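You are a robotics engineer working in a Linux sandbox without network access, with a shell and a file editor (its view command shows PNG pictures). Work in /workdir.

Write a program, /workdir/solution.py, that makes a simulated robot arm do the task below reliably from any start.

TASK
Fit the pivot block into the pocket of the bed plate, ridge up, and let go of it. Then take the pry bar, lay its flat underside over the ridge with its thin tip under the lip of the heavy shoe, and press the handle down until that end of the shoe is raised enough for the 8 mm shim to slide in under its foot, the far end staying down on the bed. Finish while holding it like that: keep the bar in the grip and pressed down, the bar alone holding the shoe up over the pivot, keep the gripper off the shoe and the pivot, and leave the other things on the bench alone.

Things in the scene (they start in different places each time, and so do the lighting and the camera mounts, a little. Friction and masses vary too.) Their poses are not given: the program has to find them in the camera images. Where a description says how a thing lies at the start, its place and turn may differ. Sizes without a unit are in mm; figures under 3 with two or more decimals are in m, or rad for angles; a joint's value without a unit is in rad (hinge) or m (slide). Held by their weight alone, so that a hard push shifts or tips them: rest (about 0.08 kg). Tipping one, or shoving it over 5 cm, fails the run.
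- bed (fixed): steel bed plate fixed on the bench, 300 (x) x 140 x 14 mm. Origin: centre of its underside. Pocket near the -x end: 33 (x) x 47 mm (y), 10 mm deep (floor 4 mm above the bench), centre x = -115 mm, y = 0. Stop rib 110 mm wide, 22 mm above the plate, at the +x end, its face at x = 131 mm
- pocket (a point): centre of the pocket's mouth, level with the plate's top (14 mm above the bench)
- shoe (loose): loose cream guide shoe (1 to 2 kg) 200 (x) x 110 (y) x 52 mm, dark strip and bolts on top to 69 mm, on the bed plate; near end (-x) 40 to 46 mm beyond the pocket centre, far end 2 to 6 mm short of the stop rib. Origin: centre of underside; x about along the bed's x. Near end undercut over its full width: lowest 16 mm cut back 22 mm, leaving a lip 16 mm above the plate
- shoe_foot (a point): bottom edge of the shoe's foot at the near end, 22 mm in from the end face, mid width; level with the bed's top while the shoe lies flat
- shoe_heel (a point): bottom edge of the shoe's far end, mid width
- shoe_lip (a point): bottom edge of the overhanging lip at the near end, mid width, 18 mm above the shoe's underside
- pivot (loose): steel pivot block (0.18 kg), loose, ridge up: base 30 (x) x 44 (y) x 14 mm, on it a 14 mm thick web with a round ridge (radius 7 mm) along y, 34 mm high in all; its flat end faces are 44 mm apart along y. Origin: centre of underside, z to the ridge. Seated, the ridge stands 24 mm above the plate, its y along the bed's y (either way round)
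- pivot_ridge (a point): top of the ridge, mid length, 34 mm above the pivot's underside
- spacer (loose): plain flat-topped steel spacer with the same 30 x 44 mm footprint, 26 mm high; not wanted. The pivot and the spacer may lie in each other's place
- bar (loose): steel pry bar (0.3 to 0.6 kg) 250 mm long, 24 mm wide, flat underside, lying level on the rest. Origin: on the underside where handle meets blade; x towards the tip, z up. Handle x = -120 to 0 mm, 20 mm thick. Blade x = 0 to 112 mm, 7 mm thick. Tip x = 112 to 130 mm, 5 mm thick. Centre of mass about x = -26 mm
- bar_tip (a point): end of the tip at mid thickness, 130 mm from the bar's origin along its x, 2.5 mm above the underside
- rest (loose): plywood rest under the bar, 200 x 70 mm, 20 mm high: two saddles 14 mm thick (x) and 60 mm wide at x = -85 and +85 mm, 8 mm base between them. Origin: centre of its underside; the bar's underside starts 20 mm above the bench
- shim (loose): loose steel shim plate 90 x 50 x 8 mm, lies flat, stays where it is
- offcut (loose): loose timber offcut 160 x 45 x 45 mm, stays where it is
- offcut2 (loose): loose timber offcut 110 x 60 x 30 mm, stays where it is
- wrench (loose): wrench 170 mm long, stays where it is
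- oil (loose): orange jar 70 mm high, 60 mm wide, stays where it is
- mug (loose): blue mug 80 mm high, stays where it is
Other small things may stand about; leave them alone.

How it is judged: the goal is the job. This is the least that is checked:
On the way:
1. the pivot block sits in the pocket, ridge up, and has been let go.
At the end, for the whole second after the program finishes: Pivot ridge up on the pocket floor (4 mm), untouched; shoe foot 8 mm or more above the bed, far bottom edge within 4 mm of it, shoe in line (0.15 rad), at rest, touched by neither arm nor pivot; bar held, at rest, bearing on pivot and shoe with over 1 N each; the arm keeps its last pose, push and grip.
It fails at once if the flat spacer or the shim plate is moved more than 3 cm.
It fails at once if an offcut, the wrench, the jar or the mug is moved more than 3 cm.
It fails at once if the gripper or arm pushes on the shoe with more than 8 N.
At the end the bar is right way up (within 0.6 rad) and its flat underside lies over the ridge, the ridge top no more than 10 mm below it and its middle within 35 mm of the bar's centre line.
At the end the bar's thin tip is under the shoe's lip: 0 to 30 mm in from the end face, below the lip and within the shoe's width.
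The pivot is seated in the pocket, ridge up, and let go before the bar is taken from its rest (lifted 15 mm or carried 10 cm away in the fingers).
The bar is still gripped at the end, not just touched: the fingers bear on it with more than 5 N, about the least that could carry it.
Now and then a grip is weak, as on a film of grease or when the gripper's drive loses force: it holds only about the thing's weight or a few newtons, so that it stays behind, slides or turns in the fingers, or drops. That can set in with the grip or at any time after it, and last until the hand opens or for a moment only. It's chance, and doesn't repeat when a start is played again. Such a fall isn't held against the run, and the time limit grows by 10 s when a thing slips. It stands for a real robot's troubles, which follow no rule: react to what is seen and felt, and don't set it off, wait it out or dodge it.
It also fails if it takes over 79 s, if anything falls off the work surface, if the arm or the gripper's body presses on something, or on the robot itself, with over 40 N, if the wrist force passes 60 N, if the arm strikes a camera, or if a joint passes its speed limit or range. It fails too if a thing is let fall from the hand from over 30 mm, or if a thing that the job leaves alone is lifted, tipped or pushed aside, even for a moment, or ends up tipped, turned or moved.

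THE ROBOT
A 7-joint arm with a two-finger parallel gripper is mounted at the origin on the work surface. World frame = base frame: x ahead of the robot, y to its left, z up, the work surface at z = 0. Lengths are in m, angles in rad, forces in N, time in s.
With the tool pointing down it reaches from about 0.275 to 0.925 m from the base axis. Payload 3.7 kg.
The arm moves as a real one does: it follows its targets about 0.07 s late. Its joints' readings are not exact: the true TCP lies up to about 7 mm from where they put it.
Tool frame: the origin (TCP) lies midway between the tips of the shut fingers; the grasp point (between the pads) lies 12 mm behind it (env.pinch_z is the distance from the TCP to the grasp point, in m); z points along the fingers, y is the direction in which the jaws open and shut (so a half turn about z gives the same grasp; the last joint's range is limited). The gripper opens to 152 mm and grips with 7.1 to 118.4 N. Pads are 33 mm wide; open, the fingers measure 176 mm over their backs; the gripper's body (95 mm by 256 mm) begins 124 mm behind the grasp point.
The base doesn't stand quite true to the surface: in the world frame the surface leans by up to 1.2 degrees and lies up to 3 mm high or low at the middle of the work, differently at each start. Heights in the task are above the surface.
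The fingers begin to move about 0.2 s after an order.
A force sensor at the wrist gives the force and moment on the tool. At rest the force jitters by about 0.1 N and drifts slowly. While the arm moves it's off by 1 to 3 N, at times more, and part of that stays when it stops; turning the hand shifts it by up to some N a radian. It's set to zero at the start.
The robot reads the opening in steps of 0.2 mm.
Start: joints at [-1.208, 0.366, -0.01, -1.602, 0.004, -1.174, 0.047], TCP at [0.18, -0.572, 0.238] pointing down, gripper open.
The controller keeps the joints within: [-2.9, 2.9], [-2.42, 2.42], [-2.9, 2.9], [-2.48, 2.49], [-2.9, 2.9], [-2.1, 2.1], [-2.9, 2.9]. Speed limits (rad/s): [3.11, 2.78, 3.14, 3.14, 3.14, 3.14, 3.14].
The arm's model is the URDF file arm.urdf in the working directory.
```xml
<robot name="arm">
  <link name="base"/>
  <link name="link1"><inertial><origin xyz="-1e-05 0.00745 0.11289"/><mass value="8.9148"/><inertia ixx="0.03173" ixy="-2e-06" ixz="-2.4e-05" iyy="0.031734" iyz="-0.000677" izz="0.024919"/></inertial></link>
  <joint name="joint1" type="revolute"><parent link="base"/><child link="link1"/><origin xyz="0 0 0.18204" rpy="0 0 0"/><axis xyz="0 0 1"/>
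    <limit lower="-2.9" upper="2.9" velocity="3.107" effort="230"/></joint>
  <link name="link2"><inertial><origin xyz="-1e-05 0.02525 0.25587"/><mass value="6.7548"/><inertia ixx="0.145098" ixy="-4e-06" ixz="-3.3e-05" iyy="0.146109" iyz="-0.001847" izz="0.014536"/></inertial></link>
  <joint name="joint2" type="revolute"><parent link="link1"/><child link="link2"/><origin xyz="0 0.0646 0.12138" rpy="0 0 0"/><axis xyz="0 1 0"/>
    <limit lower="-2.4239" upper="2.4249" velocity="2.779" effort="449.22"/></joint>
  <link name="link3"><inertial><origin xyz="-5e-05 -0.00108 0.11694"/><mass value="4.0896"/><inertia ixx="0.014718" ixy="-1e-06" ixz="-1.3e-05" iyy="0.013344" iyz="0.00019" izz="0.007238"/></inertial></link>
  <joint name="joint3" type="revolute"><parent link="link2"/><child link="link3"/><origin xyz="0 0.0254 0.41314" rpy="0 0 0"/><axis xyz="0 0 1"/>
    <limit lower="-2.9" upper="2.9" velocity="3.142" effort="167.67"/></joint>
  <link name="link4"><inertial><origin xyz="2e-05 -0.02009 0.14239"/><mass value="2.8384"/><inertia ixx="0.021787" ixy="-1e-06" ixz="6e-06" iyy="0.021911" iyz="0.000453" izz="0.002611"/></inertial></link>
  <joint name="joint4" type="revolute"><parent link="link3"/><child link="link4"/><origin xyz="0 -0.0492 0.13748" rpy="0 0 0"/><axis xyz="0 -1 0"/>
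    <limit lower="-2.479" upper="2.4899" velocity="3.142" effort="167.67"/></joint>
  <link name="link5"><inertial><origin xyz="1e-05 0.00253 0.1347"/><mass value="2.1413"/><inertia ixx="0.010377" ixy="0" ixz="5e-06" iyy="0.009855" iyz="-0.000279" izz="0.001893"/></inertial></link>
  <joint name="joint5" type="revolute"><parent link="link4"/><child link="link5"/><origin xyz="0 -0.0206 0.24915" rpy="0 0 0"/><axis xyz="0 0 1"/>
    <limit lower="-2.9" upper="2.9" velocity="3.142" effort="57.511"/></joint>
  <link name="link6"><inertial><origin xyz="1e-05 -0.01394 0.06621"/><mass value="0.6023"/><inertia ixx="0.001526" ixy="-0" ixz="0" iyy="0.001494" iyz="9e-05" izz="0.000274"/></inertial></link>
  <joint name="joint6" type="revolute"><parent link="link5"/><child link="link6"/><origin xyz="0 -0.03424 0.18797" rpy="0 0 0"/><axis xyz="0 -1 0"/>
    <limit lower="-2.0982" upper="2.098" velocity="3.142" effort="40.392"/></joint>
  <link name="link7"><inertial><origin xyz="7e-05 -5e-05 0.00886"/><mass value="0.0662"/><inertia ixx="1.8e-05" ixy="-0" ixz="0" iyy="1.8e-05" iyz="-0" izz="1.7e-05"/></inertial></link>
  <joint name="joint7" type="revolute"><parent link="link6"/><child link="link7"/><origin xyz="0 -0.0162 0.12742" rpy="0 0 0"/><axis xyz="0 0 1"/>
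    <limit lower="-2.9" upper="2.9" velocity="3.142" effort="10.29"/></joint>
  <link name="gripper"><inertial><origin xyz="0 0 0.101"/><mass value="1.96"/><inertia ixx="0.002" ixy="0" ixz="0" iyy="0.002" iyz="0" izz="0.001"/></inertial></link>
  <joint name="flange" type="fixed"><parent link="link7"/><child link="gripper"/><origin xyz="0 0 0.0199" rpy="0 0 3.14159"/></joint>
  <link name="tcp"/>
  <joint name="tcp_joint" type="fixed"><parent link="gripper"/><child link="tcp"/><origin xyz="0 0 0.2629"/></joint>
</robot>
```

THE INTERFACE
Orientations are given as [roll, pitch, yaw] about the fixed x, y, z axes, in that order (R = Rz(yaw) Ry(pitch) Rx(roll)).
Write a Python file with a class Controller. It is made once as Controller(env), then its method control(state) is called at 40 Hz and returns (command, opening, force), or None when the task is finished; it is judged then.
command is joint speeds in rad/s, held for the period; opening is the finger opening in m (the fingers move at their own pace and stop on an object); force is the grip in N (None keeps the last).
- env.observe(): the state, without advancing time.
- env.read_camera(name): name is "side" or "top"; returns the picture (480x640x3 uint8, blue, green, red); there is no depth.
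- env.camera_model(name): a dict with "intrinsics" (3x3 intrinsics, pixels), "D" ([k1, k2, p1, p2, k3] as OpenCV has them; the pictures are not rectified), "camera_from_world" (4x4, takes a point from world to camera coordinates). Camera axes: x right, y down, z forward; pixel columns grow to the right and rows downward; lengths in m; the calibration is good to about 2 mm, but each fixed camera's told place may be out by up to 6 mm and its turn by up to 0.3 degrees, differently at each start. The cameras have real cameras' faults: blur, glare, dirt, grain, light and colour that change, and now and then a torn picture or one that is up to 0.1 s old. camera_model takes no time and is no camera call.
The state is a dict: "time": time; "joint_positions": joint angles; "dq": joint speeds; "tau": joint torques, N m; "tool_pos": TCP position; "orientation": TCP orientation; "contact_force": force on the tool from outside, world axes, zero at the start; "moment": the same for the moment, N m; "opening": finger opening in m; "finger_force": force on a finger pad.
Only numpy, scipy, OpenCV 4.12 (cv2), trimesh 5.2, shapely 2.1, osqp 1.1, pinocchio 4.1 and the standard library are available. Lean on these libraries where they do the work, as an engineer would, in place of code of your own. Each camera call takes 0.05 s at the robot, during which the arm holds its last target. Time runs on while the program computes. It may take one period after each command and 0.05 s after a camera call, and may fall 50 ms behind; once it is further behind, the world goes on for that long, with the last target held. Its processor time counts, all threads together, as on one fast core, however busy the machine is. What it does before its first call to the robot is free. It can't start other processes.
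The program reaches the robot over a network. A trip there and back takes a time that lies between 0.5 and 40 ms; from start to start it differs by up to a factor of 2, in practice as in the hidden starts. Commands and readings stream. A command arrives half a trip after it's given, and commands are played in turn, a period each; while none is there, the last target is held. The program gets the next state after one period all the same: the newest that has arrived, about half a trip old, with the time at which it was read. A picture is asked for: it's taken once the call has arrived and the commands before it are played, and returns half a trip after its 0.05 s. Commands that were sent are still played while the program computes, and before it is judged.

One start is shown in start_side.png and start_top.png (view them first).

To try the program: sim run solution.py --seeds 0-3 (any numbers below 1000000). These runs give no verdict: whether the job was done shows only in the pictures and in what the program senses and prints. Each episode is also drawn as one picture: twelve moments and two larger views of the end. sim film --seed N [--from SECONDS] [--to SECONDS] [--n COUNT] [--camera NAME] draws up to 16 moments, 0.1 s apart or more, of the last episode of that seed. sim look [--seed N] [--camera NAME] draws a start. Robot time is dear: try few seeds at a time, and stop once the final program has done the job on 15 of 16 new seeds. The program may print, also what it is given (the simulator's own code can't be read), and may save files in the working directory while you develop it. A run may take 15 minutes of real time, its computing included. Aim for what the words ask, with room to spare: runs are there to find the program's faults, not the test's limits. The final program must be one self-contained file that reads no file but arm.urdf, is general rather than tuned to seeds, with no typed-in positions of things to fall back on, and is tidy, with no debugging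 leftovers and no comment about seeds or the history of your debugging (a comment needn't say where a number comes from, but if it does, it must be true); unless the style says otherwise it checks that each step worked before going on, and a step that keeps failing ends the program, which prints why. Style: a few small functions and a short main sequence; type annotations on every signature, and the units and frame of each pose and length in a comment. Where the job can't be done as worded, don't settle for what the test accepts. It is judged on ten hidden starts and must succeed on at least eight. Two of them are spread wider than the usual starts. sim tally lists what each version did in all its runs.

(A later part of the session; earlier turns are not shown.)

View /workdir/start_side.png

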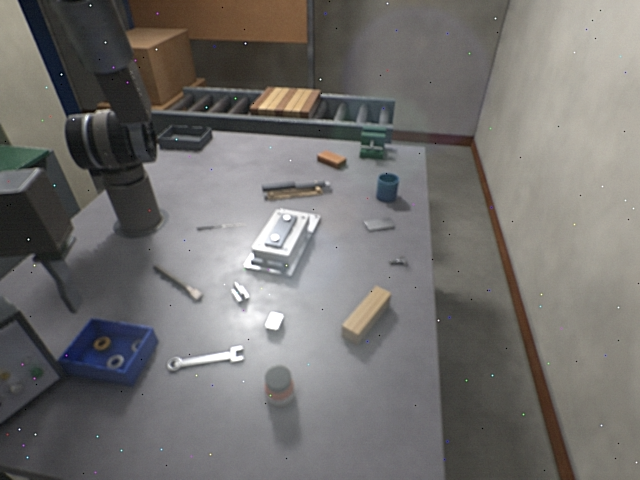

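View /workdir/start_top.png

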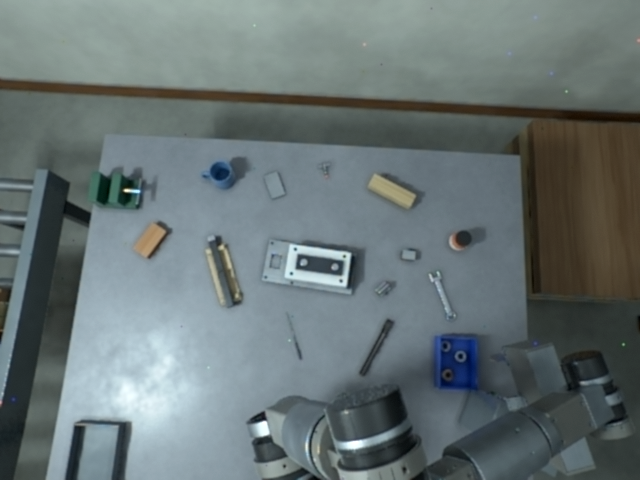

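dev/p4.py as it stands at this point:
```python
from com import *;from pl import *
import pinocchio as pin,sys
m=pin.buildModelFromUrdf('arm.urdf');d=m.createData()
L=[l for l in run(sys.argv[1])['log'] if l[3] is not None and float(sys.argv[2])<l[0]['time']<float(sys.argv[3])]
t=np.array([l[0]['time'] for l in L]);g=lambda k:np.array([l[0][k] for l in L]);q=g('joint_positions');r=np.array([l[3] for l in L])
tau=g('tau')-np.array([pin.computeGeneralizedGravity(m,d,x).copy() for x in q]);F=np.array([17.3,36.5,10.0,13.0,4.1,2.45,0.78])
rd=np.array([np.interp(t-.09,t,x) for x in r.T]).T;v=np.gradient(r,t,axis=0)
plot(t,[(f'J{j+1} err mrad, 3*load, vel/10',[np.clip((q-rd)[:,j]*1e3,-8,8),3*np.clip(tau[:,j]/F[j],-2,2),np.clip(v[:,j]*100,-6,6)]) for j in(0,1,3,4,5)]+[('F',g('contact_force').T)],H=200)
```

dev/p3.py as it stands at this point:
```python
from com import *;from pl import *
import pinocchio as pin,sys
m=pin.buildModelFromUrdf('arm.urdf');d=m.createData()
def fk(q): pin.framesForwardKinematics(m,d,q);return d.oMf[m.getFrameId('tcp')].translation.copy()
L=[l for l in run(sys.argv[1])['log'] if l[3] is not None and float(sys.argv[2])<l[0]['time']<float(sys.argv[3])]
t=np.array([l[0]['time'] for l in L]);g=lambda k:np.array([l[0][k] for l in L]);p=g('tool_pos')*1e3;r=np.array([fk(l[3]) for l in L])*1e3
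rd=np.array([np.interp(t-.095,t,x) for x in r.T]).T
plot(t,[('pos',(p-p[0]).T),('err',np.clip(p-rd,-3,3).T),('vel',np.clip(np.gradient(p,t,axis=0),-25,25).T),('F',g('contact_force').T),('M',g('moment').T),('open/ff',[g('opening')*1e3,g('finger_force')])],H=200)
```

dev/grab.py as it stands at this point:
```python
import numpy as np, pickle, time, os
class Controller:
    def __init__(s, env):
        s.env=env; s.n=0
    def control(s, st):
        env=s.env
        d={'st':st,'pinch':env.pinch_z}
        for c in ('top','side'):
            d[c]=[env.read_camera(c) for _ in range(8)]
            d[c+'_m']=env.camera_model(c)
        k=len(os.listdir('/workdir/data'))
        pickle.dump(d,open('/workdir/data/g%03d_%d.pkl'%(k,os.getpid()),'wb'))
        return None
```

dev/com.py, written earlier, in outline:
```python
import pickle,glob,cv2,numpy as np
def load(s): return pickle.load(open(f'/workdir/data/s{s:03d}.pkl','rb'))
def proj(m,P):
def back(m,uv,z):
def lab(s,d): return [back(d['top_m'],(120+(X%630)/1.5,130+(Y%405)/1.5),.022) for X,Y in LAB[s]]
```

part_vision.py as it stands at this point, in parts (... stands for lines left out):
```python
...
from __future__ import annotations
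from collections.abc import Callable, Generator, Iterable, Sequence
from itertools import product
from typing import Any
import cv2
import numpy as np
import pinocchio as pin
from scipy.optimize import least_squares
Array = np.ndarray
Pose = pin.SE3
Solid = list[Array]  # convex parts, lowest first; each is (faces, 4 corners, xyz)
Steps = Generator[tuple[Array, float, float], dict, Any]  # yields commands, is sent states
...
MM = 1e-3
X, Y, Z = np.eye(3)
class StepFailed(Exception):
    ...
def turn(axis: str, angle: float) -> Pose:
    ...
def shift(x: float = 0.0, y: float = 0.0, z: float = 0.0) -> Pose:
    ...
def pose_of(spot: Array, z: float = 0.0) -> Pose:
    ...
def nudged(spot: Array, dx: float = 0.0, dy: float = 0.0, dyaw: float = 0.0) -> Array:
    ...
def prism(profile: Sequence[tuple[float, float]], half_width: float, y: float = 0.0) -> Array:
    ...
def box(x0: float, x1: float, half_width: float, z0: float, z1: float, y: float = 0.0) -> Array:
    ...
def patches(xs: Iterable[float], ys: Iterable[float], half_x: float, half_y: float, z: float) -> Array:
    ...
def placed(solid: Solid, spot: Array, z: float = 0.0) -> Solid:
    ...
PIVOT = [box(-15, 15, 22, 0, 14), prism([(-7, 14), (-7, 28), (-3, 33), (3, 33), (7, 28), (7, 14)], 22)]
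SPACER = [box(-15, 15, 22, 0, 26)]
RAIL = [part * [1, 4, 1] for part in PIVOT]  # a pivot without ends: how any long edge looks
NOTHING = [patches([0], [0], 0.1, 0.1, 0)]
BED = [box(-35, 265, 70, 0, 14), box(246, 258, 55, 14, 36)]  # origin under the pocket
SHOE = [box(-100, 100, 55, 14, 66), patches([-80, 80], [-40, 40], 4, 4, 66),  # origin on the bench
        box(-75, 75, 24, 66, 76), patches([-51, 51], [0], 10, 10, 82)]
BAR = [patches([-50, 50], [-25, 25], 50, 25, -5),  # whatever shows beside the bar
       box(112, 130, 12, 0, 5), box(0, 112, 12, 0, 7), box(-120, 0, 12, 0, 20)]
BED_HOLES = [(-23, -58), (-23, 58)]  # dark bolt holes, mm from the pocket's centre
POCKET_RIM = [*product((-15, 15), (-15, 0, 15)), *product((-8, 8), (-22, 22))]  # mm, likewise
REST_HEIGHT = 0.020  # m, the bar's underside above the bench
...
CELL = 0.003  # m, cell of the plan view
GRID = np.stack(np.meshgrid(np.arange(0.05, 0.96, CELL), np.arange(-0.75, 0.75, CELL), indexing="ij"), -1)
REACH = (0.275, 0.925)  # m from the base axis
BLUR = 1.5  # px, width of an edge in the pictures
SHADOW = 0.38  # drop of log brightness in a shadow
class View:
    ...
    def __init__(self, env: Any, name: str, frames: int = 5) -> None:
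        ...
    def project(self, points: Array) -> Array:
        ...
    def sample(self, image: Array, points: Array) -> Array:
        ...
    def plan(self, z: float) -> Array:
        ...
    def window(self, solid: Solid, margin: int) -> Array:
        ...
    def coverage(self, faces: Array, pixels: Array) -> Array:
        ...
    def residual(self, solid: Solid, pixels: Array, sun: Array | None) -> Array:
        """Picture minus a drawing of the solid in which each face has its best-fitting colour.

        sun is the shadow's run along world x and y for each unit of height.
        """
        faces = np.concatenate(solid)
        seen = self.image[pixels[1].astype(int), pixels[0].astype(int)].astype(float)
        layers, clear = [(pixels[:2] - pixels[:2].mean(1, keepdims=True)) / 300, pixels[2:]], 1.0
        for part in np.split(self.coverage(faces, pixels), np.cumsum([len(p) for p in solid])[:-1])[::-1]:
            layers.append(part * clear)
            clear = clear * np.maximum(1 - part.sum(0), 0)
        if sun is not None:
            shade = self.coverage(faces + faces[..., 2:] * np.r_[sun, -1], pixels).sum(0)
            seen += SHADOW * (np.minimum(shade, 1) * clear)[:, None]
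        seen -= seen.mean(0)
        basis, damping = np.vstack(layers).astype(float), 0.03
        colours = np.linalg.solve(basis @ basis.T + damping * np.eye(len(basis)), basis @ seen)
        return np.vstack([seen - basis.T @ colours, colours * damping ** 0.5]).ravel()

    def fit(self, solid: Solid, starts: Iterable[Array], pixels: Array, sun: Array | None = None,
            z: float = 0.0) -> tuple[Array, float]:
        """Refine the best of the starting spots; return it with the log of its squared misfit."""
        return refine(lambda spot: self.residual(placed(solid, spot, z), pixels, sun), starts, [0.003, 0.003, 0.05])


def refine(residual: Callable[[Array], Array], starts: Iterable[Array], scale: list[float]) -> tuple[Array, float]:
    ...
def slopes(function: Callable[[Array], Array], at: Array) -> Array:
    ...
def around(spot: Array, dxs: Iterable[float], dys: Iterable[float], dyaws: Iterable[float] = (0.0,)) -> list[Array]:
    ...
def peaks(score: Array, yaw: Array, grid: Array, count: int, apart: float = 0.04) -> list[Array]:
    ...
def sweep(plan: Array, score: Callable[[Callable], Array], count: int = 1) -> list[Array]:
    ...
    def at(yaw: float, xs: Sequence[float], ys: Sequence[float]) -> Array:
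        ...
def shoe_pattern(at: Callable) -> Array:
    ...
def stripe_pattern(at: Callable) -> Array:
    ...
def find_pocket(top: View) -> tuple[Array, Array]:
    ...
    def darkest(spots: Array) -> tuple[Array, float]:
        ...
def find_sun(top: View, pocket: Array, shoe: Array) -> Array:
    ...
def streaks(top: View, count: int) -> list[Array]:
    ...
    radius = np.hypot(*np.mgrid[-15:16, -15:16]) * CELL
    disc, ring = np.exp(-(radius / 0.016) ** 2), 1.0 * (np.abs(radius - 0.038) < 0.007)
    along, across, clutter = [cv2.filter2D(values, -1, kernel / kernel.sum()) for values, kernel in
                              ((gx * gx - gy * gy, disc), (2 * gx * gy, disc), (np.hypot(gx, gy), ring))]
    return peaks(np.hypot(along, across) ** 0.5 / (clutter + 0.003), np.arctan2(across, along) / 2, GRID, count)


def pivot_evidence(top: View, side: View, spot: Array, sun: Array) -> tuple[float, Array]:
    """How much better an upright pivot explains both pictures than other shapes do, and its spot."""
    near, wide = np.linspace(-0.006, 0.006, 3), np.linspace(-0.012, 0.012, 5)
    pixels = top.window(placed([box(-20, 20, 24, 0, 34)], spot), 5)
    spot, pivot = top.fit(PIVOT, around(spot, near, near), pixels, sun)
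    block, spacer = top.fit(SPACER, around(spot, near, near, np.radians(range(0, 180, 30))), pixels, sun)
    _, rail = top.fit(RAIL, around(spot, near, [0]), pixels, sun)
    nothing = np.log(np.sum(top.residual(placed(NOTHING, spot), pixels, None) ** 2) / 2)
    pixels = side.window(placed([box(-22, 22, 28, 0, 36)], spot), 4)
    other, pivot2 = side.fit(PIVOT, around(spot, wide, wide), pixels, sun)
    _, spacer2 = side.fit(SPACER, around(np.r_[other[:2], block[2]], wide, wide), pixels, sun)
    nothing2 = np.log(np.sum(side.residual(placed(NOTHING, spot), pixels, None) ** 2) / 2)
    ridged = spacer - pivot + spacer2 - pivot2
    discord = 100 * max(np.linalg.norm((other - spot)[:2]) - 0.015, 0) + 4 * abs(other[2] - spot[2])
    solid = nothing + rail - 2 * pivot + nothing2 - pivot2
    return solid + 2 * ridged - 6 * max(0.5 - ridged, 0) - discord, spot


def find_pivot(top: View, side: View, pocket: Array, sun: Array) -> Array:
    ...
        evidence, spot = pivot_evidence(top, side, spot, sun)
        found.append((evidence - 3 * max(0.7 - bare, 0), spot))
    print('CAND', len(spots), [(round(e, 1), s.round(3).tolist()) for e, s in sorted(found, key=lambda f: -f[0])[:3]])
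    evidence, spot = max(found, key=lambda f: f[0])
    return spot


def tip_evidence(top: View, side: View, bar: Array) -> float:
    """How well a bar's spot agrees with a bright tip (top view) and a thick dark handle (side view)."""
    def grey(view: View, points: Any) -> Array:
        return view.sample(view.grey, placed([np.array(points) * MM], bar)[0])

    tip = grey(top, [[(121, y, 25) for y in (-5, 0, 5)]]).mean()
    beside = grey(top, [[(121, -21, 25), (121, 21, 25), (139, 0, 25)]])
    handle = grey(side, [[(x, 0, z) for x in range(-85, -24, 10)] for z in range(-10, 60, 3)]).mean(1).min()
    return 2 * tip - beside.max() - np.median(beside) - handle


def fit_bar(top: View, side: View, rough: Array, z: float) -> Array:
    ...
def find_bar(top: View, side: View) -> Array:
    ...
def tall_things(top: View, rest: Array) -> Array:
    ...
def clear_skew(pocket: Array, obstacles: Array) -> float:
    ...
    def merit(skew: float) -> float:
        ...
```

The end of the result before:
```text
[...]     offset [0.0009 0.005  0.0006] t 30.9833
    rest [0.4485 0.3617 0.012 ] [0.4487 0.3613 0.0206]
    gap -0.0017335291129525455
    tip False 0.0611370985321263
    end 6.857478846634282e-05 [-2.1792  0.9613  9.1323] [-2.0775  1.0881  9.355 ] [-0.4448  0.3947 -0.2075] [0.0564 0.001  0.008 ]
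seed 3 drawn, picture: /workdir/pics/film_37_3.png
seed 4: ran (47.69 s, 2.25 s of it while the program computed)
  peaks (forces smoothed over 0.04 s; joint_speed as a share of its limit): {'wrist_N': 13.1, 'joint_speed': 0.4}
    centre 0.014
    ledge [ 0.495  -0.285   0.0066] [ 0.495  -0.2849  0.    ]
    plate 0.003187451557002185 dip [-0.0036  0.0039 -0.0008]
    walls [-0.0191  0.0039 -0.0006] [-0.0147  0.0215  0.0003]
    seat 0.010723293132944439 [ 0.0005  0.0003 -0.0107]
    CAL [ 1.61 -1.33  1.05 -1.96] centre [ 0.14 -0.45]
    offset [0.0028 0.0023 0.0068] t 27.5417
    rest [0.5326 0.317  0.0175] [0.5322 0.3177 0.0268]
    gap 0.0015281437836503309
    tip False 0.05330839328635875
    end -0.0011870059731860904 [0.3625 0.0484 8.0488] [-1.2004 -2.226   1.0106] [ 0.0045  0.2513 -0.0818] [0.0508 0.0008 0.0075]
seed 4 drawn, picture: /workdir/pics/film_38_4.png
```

```bash
cd /workdir; python3 dev/p4.py 4 38 50; cp pics/a.png pics/b.png; python3 dev/p3.py 0 37 50; python3 -c "
import cv2,numpy as np
a=cv2.imread('pics/a.png');b=cv2.imread('pics/b.png');cv2.imwrite('pics/a.png',np.vstack([b,a[200:1000]]))"; sim film --seed 0 --from 40 --n 4 --camera top
```

View /workdir/pics/a.png

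View /workdir/pics/film_35_0.png

```text
picture: /workdir/pics/part_0_0.png
```

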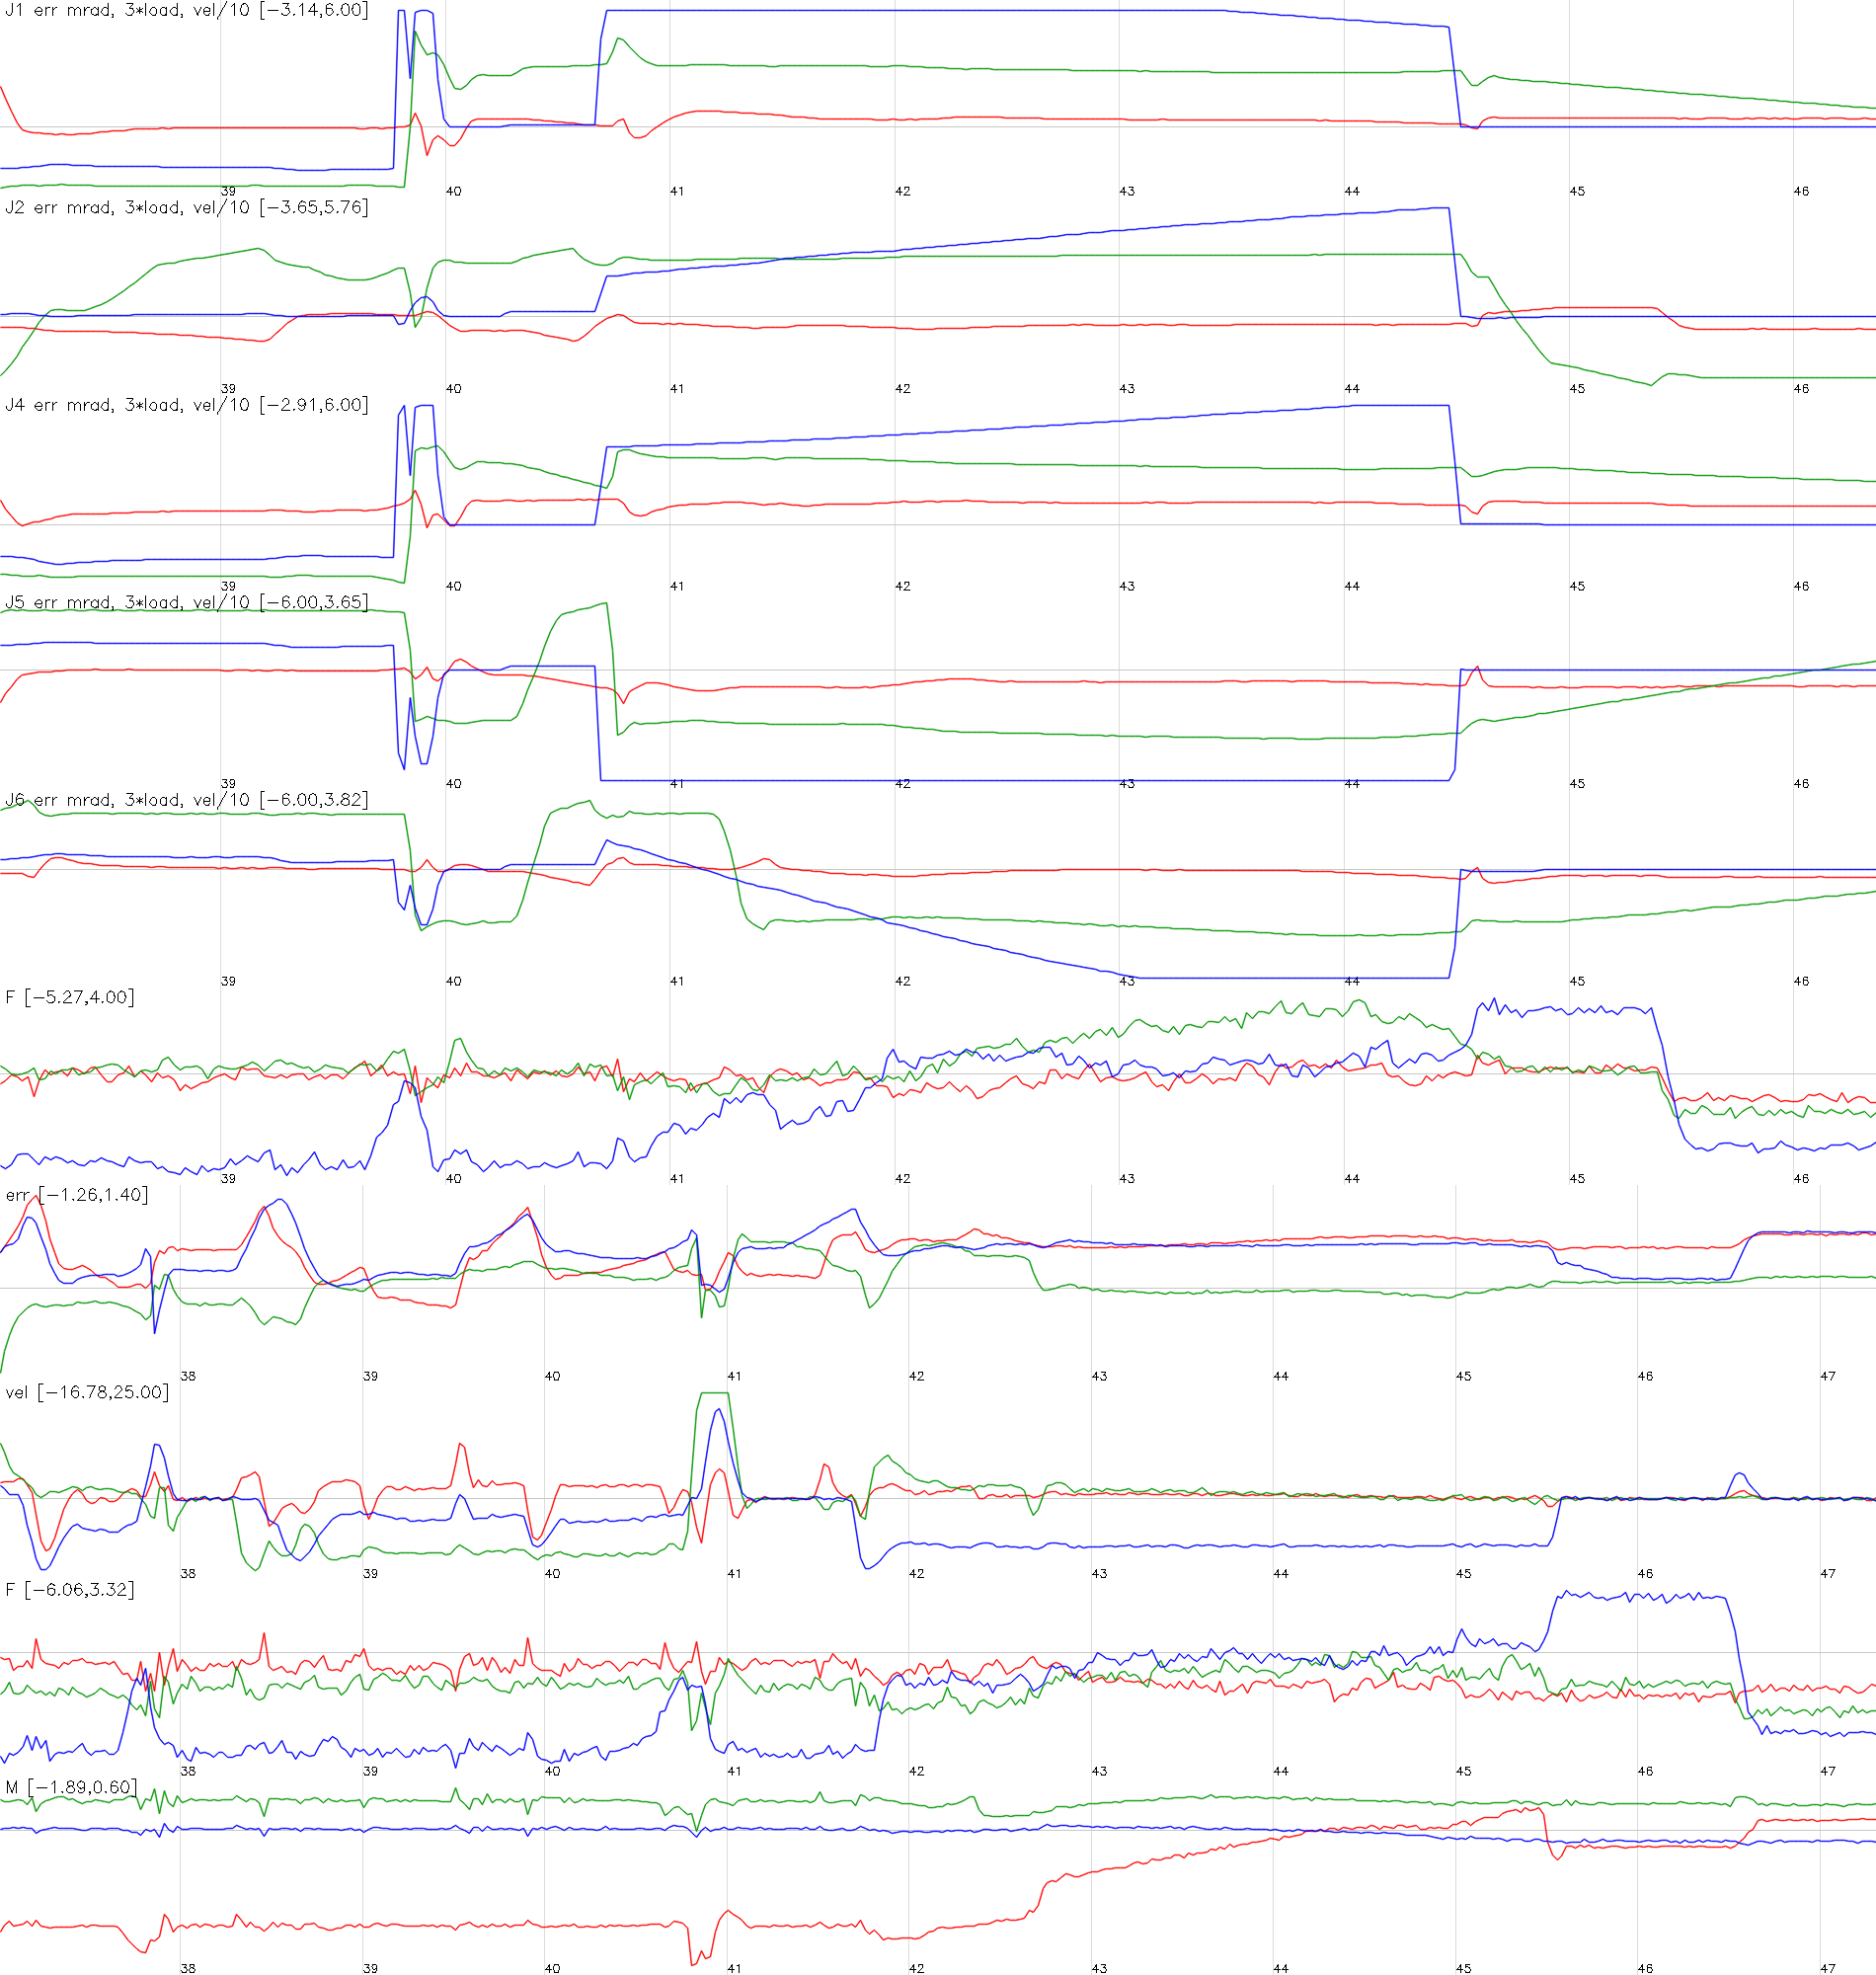

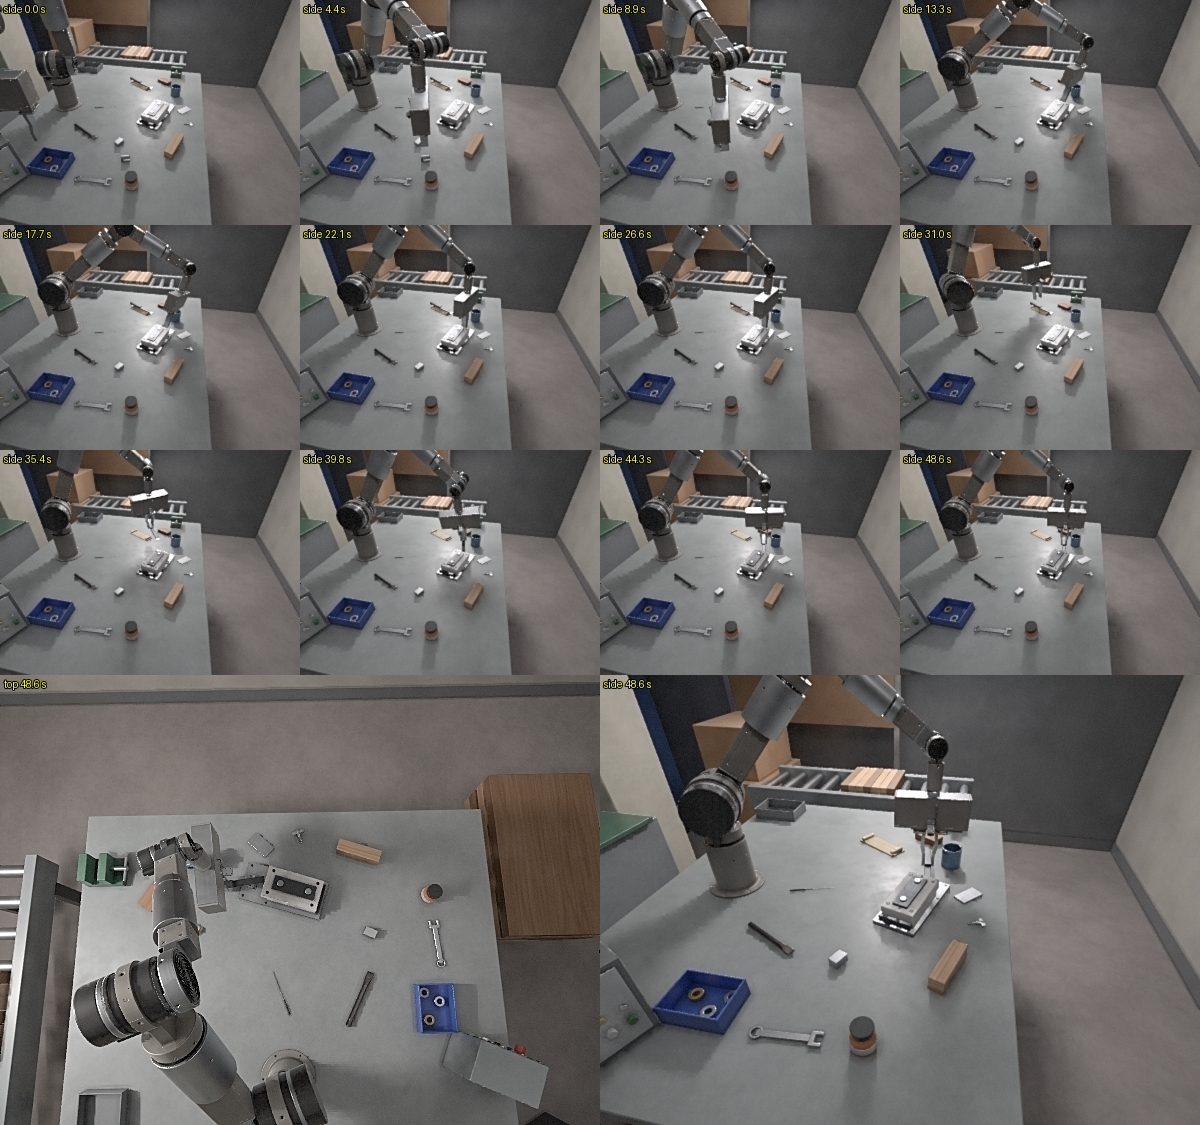

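```bash
cd /workdir; for s in $(seq 100 123); do sim run dev/grab.py --seeds $s | grep refused; mv data/g*.pkl data/s$s.pkl 2>/dev/null; done
python3 - <<'E'
s=open('part_vision.py').read()
a=s.index("def pivot_evidence");b=s.index("def tip_evidence")
s=s[:a]+'''def pivot_outline(top: View, spot: Array, sun: Array, z: float) -> tuple[float, Array]:
    """How much better a pivot standing at height z (m) explains the top view than no thing or a long one; its spot."""
    near = np.linspace(-0.006, 0.006, 3)
    pixels = top.window(placed([box(-20, 20, 24, 0, 34)], spot, z), 4)
    spot, pivot = top.fit(PIVOT, around(spot, near, near), pixels, sun, z)
    rail = min(top.misfit(placed(RAIL, near_by, z), pixels, sun) for near_by in around(spot, near / 3, [0]))
    return top.misfit(placed(NOTHING, spot, z), pixels, None) + rail - 2 * pivot, spot


def pivot_evidence(top: View, side: View, spot: Array, sun: Array) -> float:
    """How much better a pivot at the spot explains the side view than no thing, and both views than the spacer."""
    near, wide = np.linspace(-0.006, 0.006, 3), np.linspace(-0.012, 0.012, 5)
    pixels = top.window(placed([box(-17, 17, 23, 0, 34)], spot), 3)
    block, spacer = top.fit(SPACER, around(spot, near, near, np.radians(range(0, 180, 30))), pixels, sun)
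    ridged = spacer - top.misfit(placed(PIVOT, spot), pixels, sun)
    pixels = side.window(placed([box(-22, 22, 28, 0, 36)], spot), 4)
    other, pivot = side.fit(PIVOT, around(spot, wide, wide), pixels, sun)
    r2 = side.fit(SPACER, around(np.r_[other[:2], block[2]], wide, wide), pixels, sun)[1] - pivot
    face = np.array([[(x, y, 26) for x in range(-8, 9, 2)] for y in range(-14, 15, 4)]) * MM
    plain = top.sample(top.grey, placed([face], block)[0]).std()  # the spacer's top is of one shade
    discord = 100 * max(np.linalg.norm((other - spot)[:2]) - 0.015, 0) + 4 * abs(other[2] - spot[2])
    return np.array([side.misfit(placed(NOTHING, spot), pixels, None) - pivot, ridged, r2, plain, discord])


def find_pivot(top: View, side: View, pocket: Array, sun: Array) -> Array:
    """Spot of the pivot, standing ridge up on the bench."""
    bench = cv2.medianBlur((top.image * 40).astype(np.uint8), 101) / np.float32(40)
    foreign = np.abs(top.image - bench).max(2)
    angles = np.radians(np.arange(0, 360, 10))
    ring = 0.042 * np.dstack([np.cos(angles), np.sin(angles), np.full(angles.shape, 0.2)])
    found = []
    for spot in streaks(top, 50):
        local = pose_of(pocket).actInv(np.r_[spot[:2], 0])
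        bare = np.mean(top.sample(foreign, ring + np.r_[spot[:2], 0]) < 0.1)
        if bare > 0.2 and not (-0.04 < local[0] < 0.27 and abs(local[1]) < 0.075):
            evidence, spot = pivot_outline(top, spot, sun, 0.0)
            found.append((evidence - 3 * max(0.7 - bare, 0), spot))
    found = sorted(found, key=lambda f: -f[0])
    return len(found), [(np.r_[e, pivot_evidence(top, side, s, sun)], s) for e, s in found[:10]]


'''+s[b:]
s=s.replace('''    def fit(self''','''    def misfit(self, solid: Solid, pixels: Array, sun: Array | None) -> float:
        """Log of half the squared residual."""
        return float(np.log(np.sum(self.residual(solid, pixels, sun) ** 2) / 2))

    def fit(self''')
s=s.replace("faces + faces[..., 2:] * np.r_[sun, -1]","faces + (faces[..., 2:] - faces[..., 2].min()) * np.r_[sun, -1]")
open('part_vision.py','w').write(s)
E
cat > dev/t11.py <<'E'
import sys,time;sys.path.insert(0,'/workdir')
from com import *
from part_vision import *
from multiprocessing import Pool
class Env:
    def __init__(s,d):s.d=d;s.i=0
    def read_camera(s,n):s.i+=1;return s.d[n][s.i%5]
    def camera_model(s,n):return s.d[n+'_m']
SEEDS=sorted(int(f[-7:-4]) for f in glob.glob('/workdir/data/s*.pkl'))
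def one(s):
    d=load(s);e=Env(d);top,side=View(e,'top'),View(e,'side')
    po,sh=find_pocket(top);sun=find_sun(top,po,sh);t=time.process_time();n,c=find_pivot(top,side,po,sun)
    return s,n,c,time.process_time()-t,po,find_bar(top,side)
if __name__=='__main__':
    pickle.dump(Pool(4).map(one,SEEDS),open('dev/c.pkl','wb'))
E
cat > dev/t12.py <<'E'
from t11 import *
np.set_printoptions(precision=2,suppress=True,linewidth=200)
sc=lambda f:f[0]+f[1]+2*(f[2]+f[3])-6*max(.5-f[2]-f[3],0)-f[5]-150*max(.04-f[4],0)
T=[]
for s,n,c,t,po,bar in pickle.load(open('dev/c.pkl','rb')):
    o=sorted(range(len(c)),key=lambda i:-sc(c[i][0]));a,b=c[o[0]],c[o[1]]
    print(s,n,round(t,1),'rank',o[0],round(sc(a[0]),1),a[0],a[1],'|',round(sc(b[0]),1),b[0],b[1][:2],np.round(bar[2],1), '' if s not in LAB or np.linalg.norm(lab(s,load(s))[0][:2]-a[1][:2])<.02 else 'WRONG')
    if s>=100:
        d=load(s);im=cv2.resize(np.median(np.array(d['top']),0).astype(np.uint8),None,fx=1.2,fy=1.2)
        for p,L in((a[1],.05),(po,.06),(bar,.17)):
            u=(proj(d['top_m'],[pose_of(p,.02).translation,(pose_of(p,.02)*shift(L)).translation])*1.2).astype(int);cv2.line(im,u[0],u[1],(0,0,255))
        im=im[160:440,160:630].copy();cv2.putText(im,str(s),(5,20),0,.6,(0,0,255));T.append(im)
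T+=[0*T[0]]*(24-len(T))
cv2.imwrite('pics/a.png',np.vstack([np.hstack(T[i:i+4]) for i in range(0,24,4)]))
E
export OPENBLAS_NUM_THREADS=1; python3 dev/t11.py; python3 dev/t12.py
```

View /workdir/pics/a.png

```text
multiprocessing.pool.RemoteTraceback: 
"""
Traceback (most recent call last):
  File "/workdir/dev/t11.py", line 12, in one
    po,sh=find_pocket(top);sun=find_sun(top,po,sh);t=time.process_time();n,c=find_pivot(top,side,po,sun)
          ~~~~~~~~~~~^^^^^
  File "/workdir/part_vision.py", line 255, in find_pocket
    raise StepFailed("the bed's pocket is not in the picture")
part_vision.StepFailed: the bed's pocket is not in the picture
"""

The above exception was the direct cause of the following exception:

Traceback (most recent call last):
  File "/workdir/dev/t11.py", line 15, in <module>
    pickle.dump(Pool(4).map(one,SEEDS),open('dev/c.pkl','wb'))
                ~~~~~~~~~~~^^^^^^^^^^^
part_vision.StepFailed: the bed's pocket is not in the picture
Traceback (most recent call last):
  File "/workdir/dev/t12.py", line 5, in <module>
    for s,n,c,t,po,bar in pickle.load(open('dev/c.pkl','rb')):
                                      ~~~~^^^^^^^^^^^^^^^^^^
FileNotFoundError: [Errno 2] No such file or directory: 'dev/c.pkl'
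```

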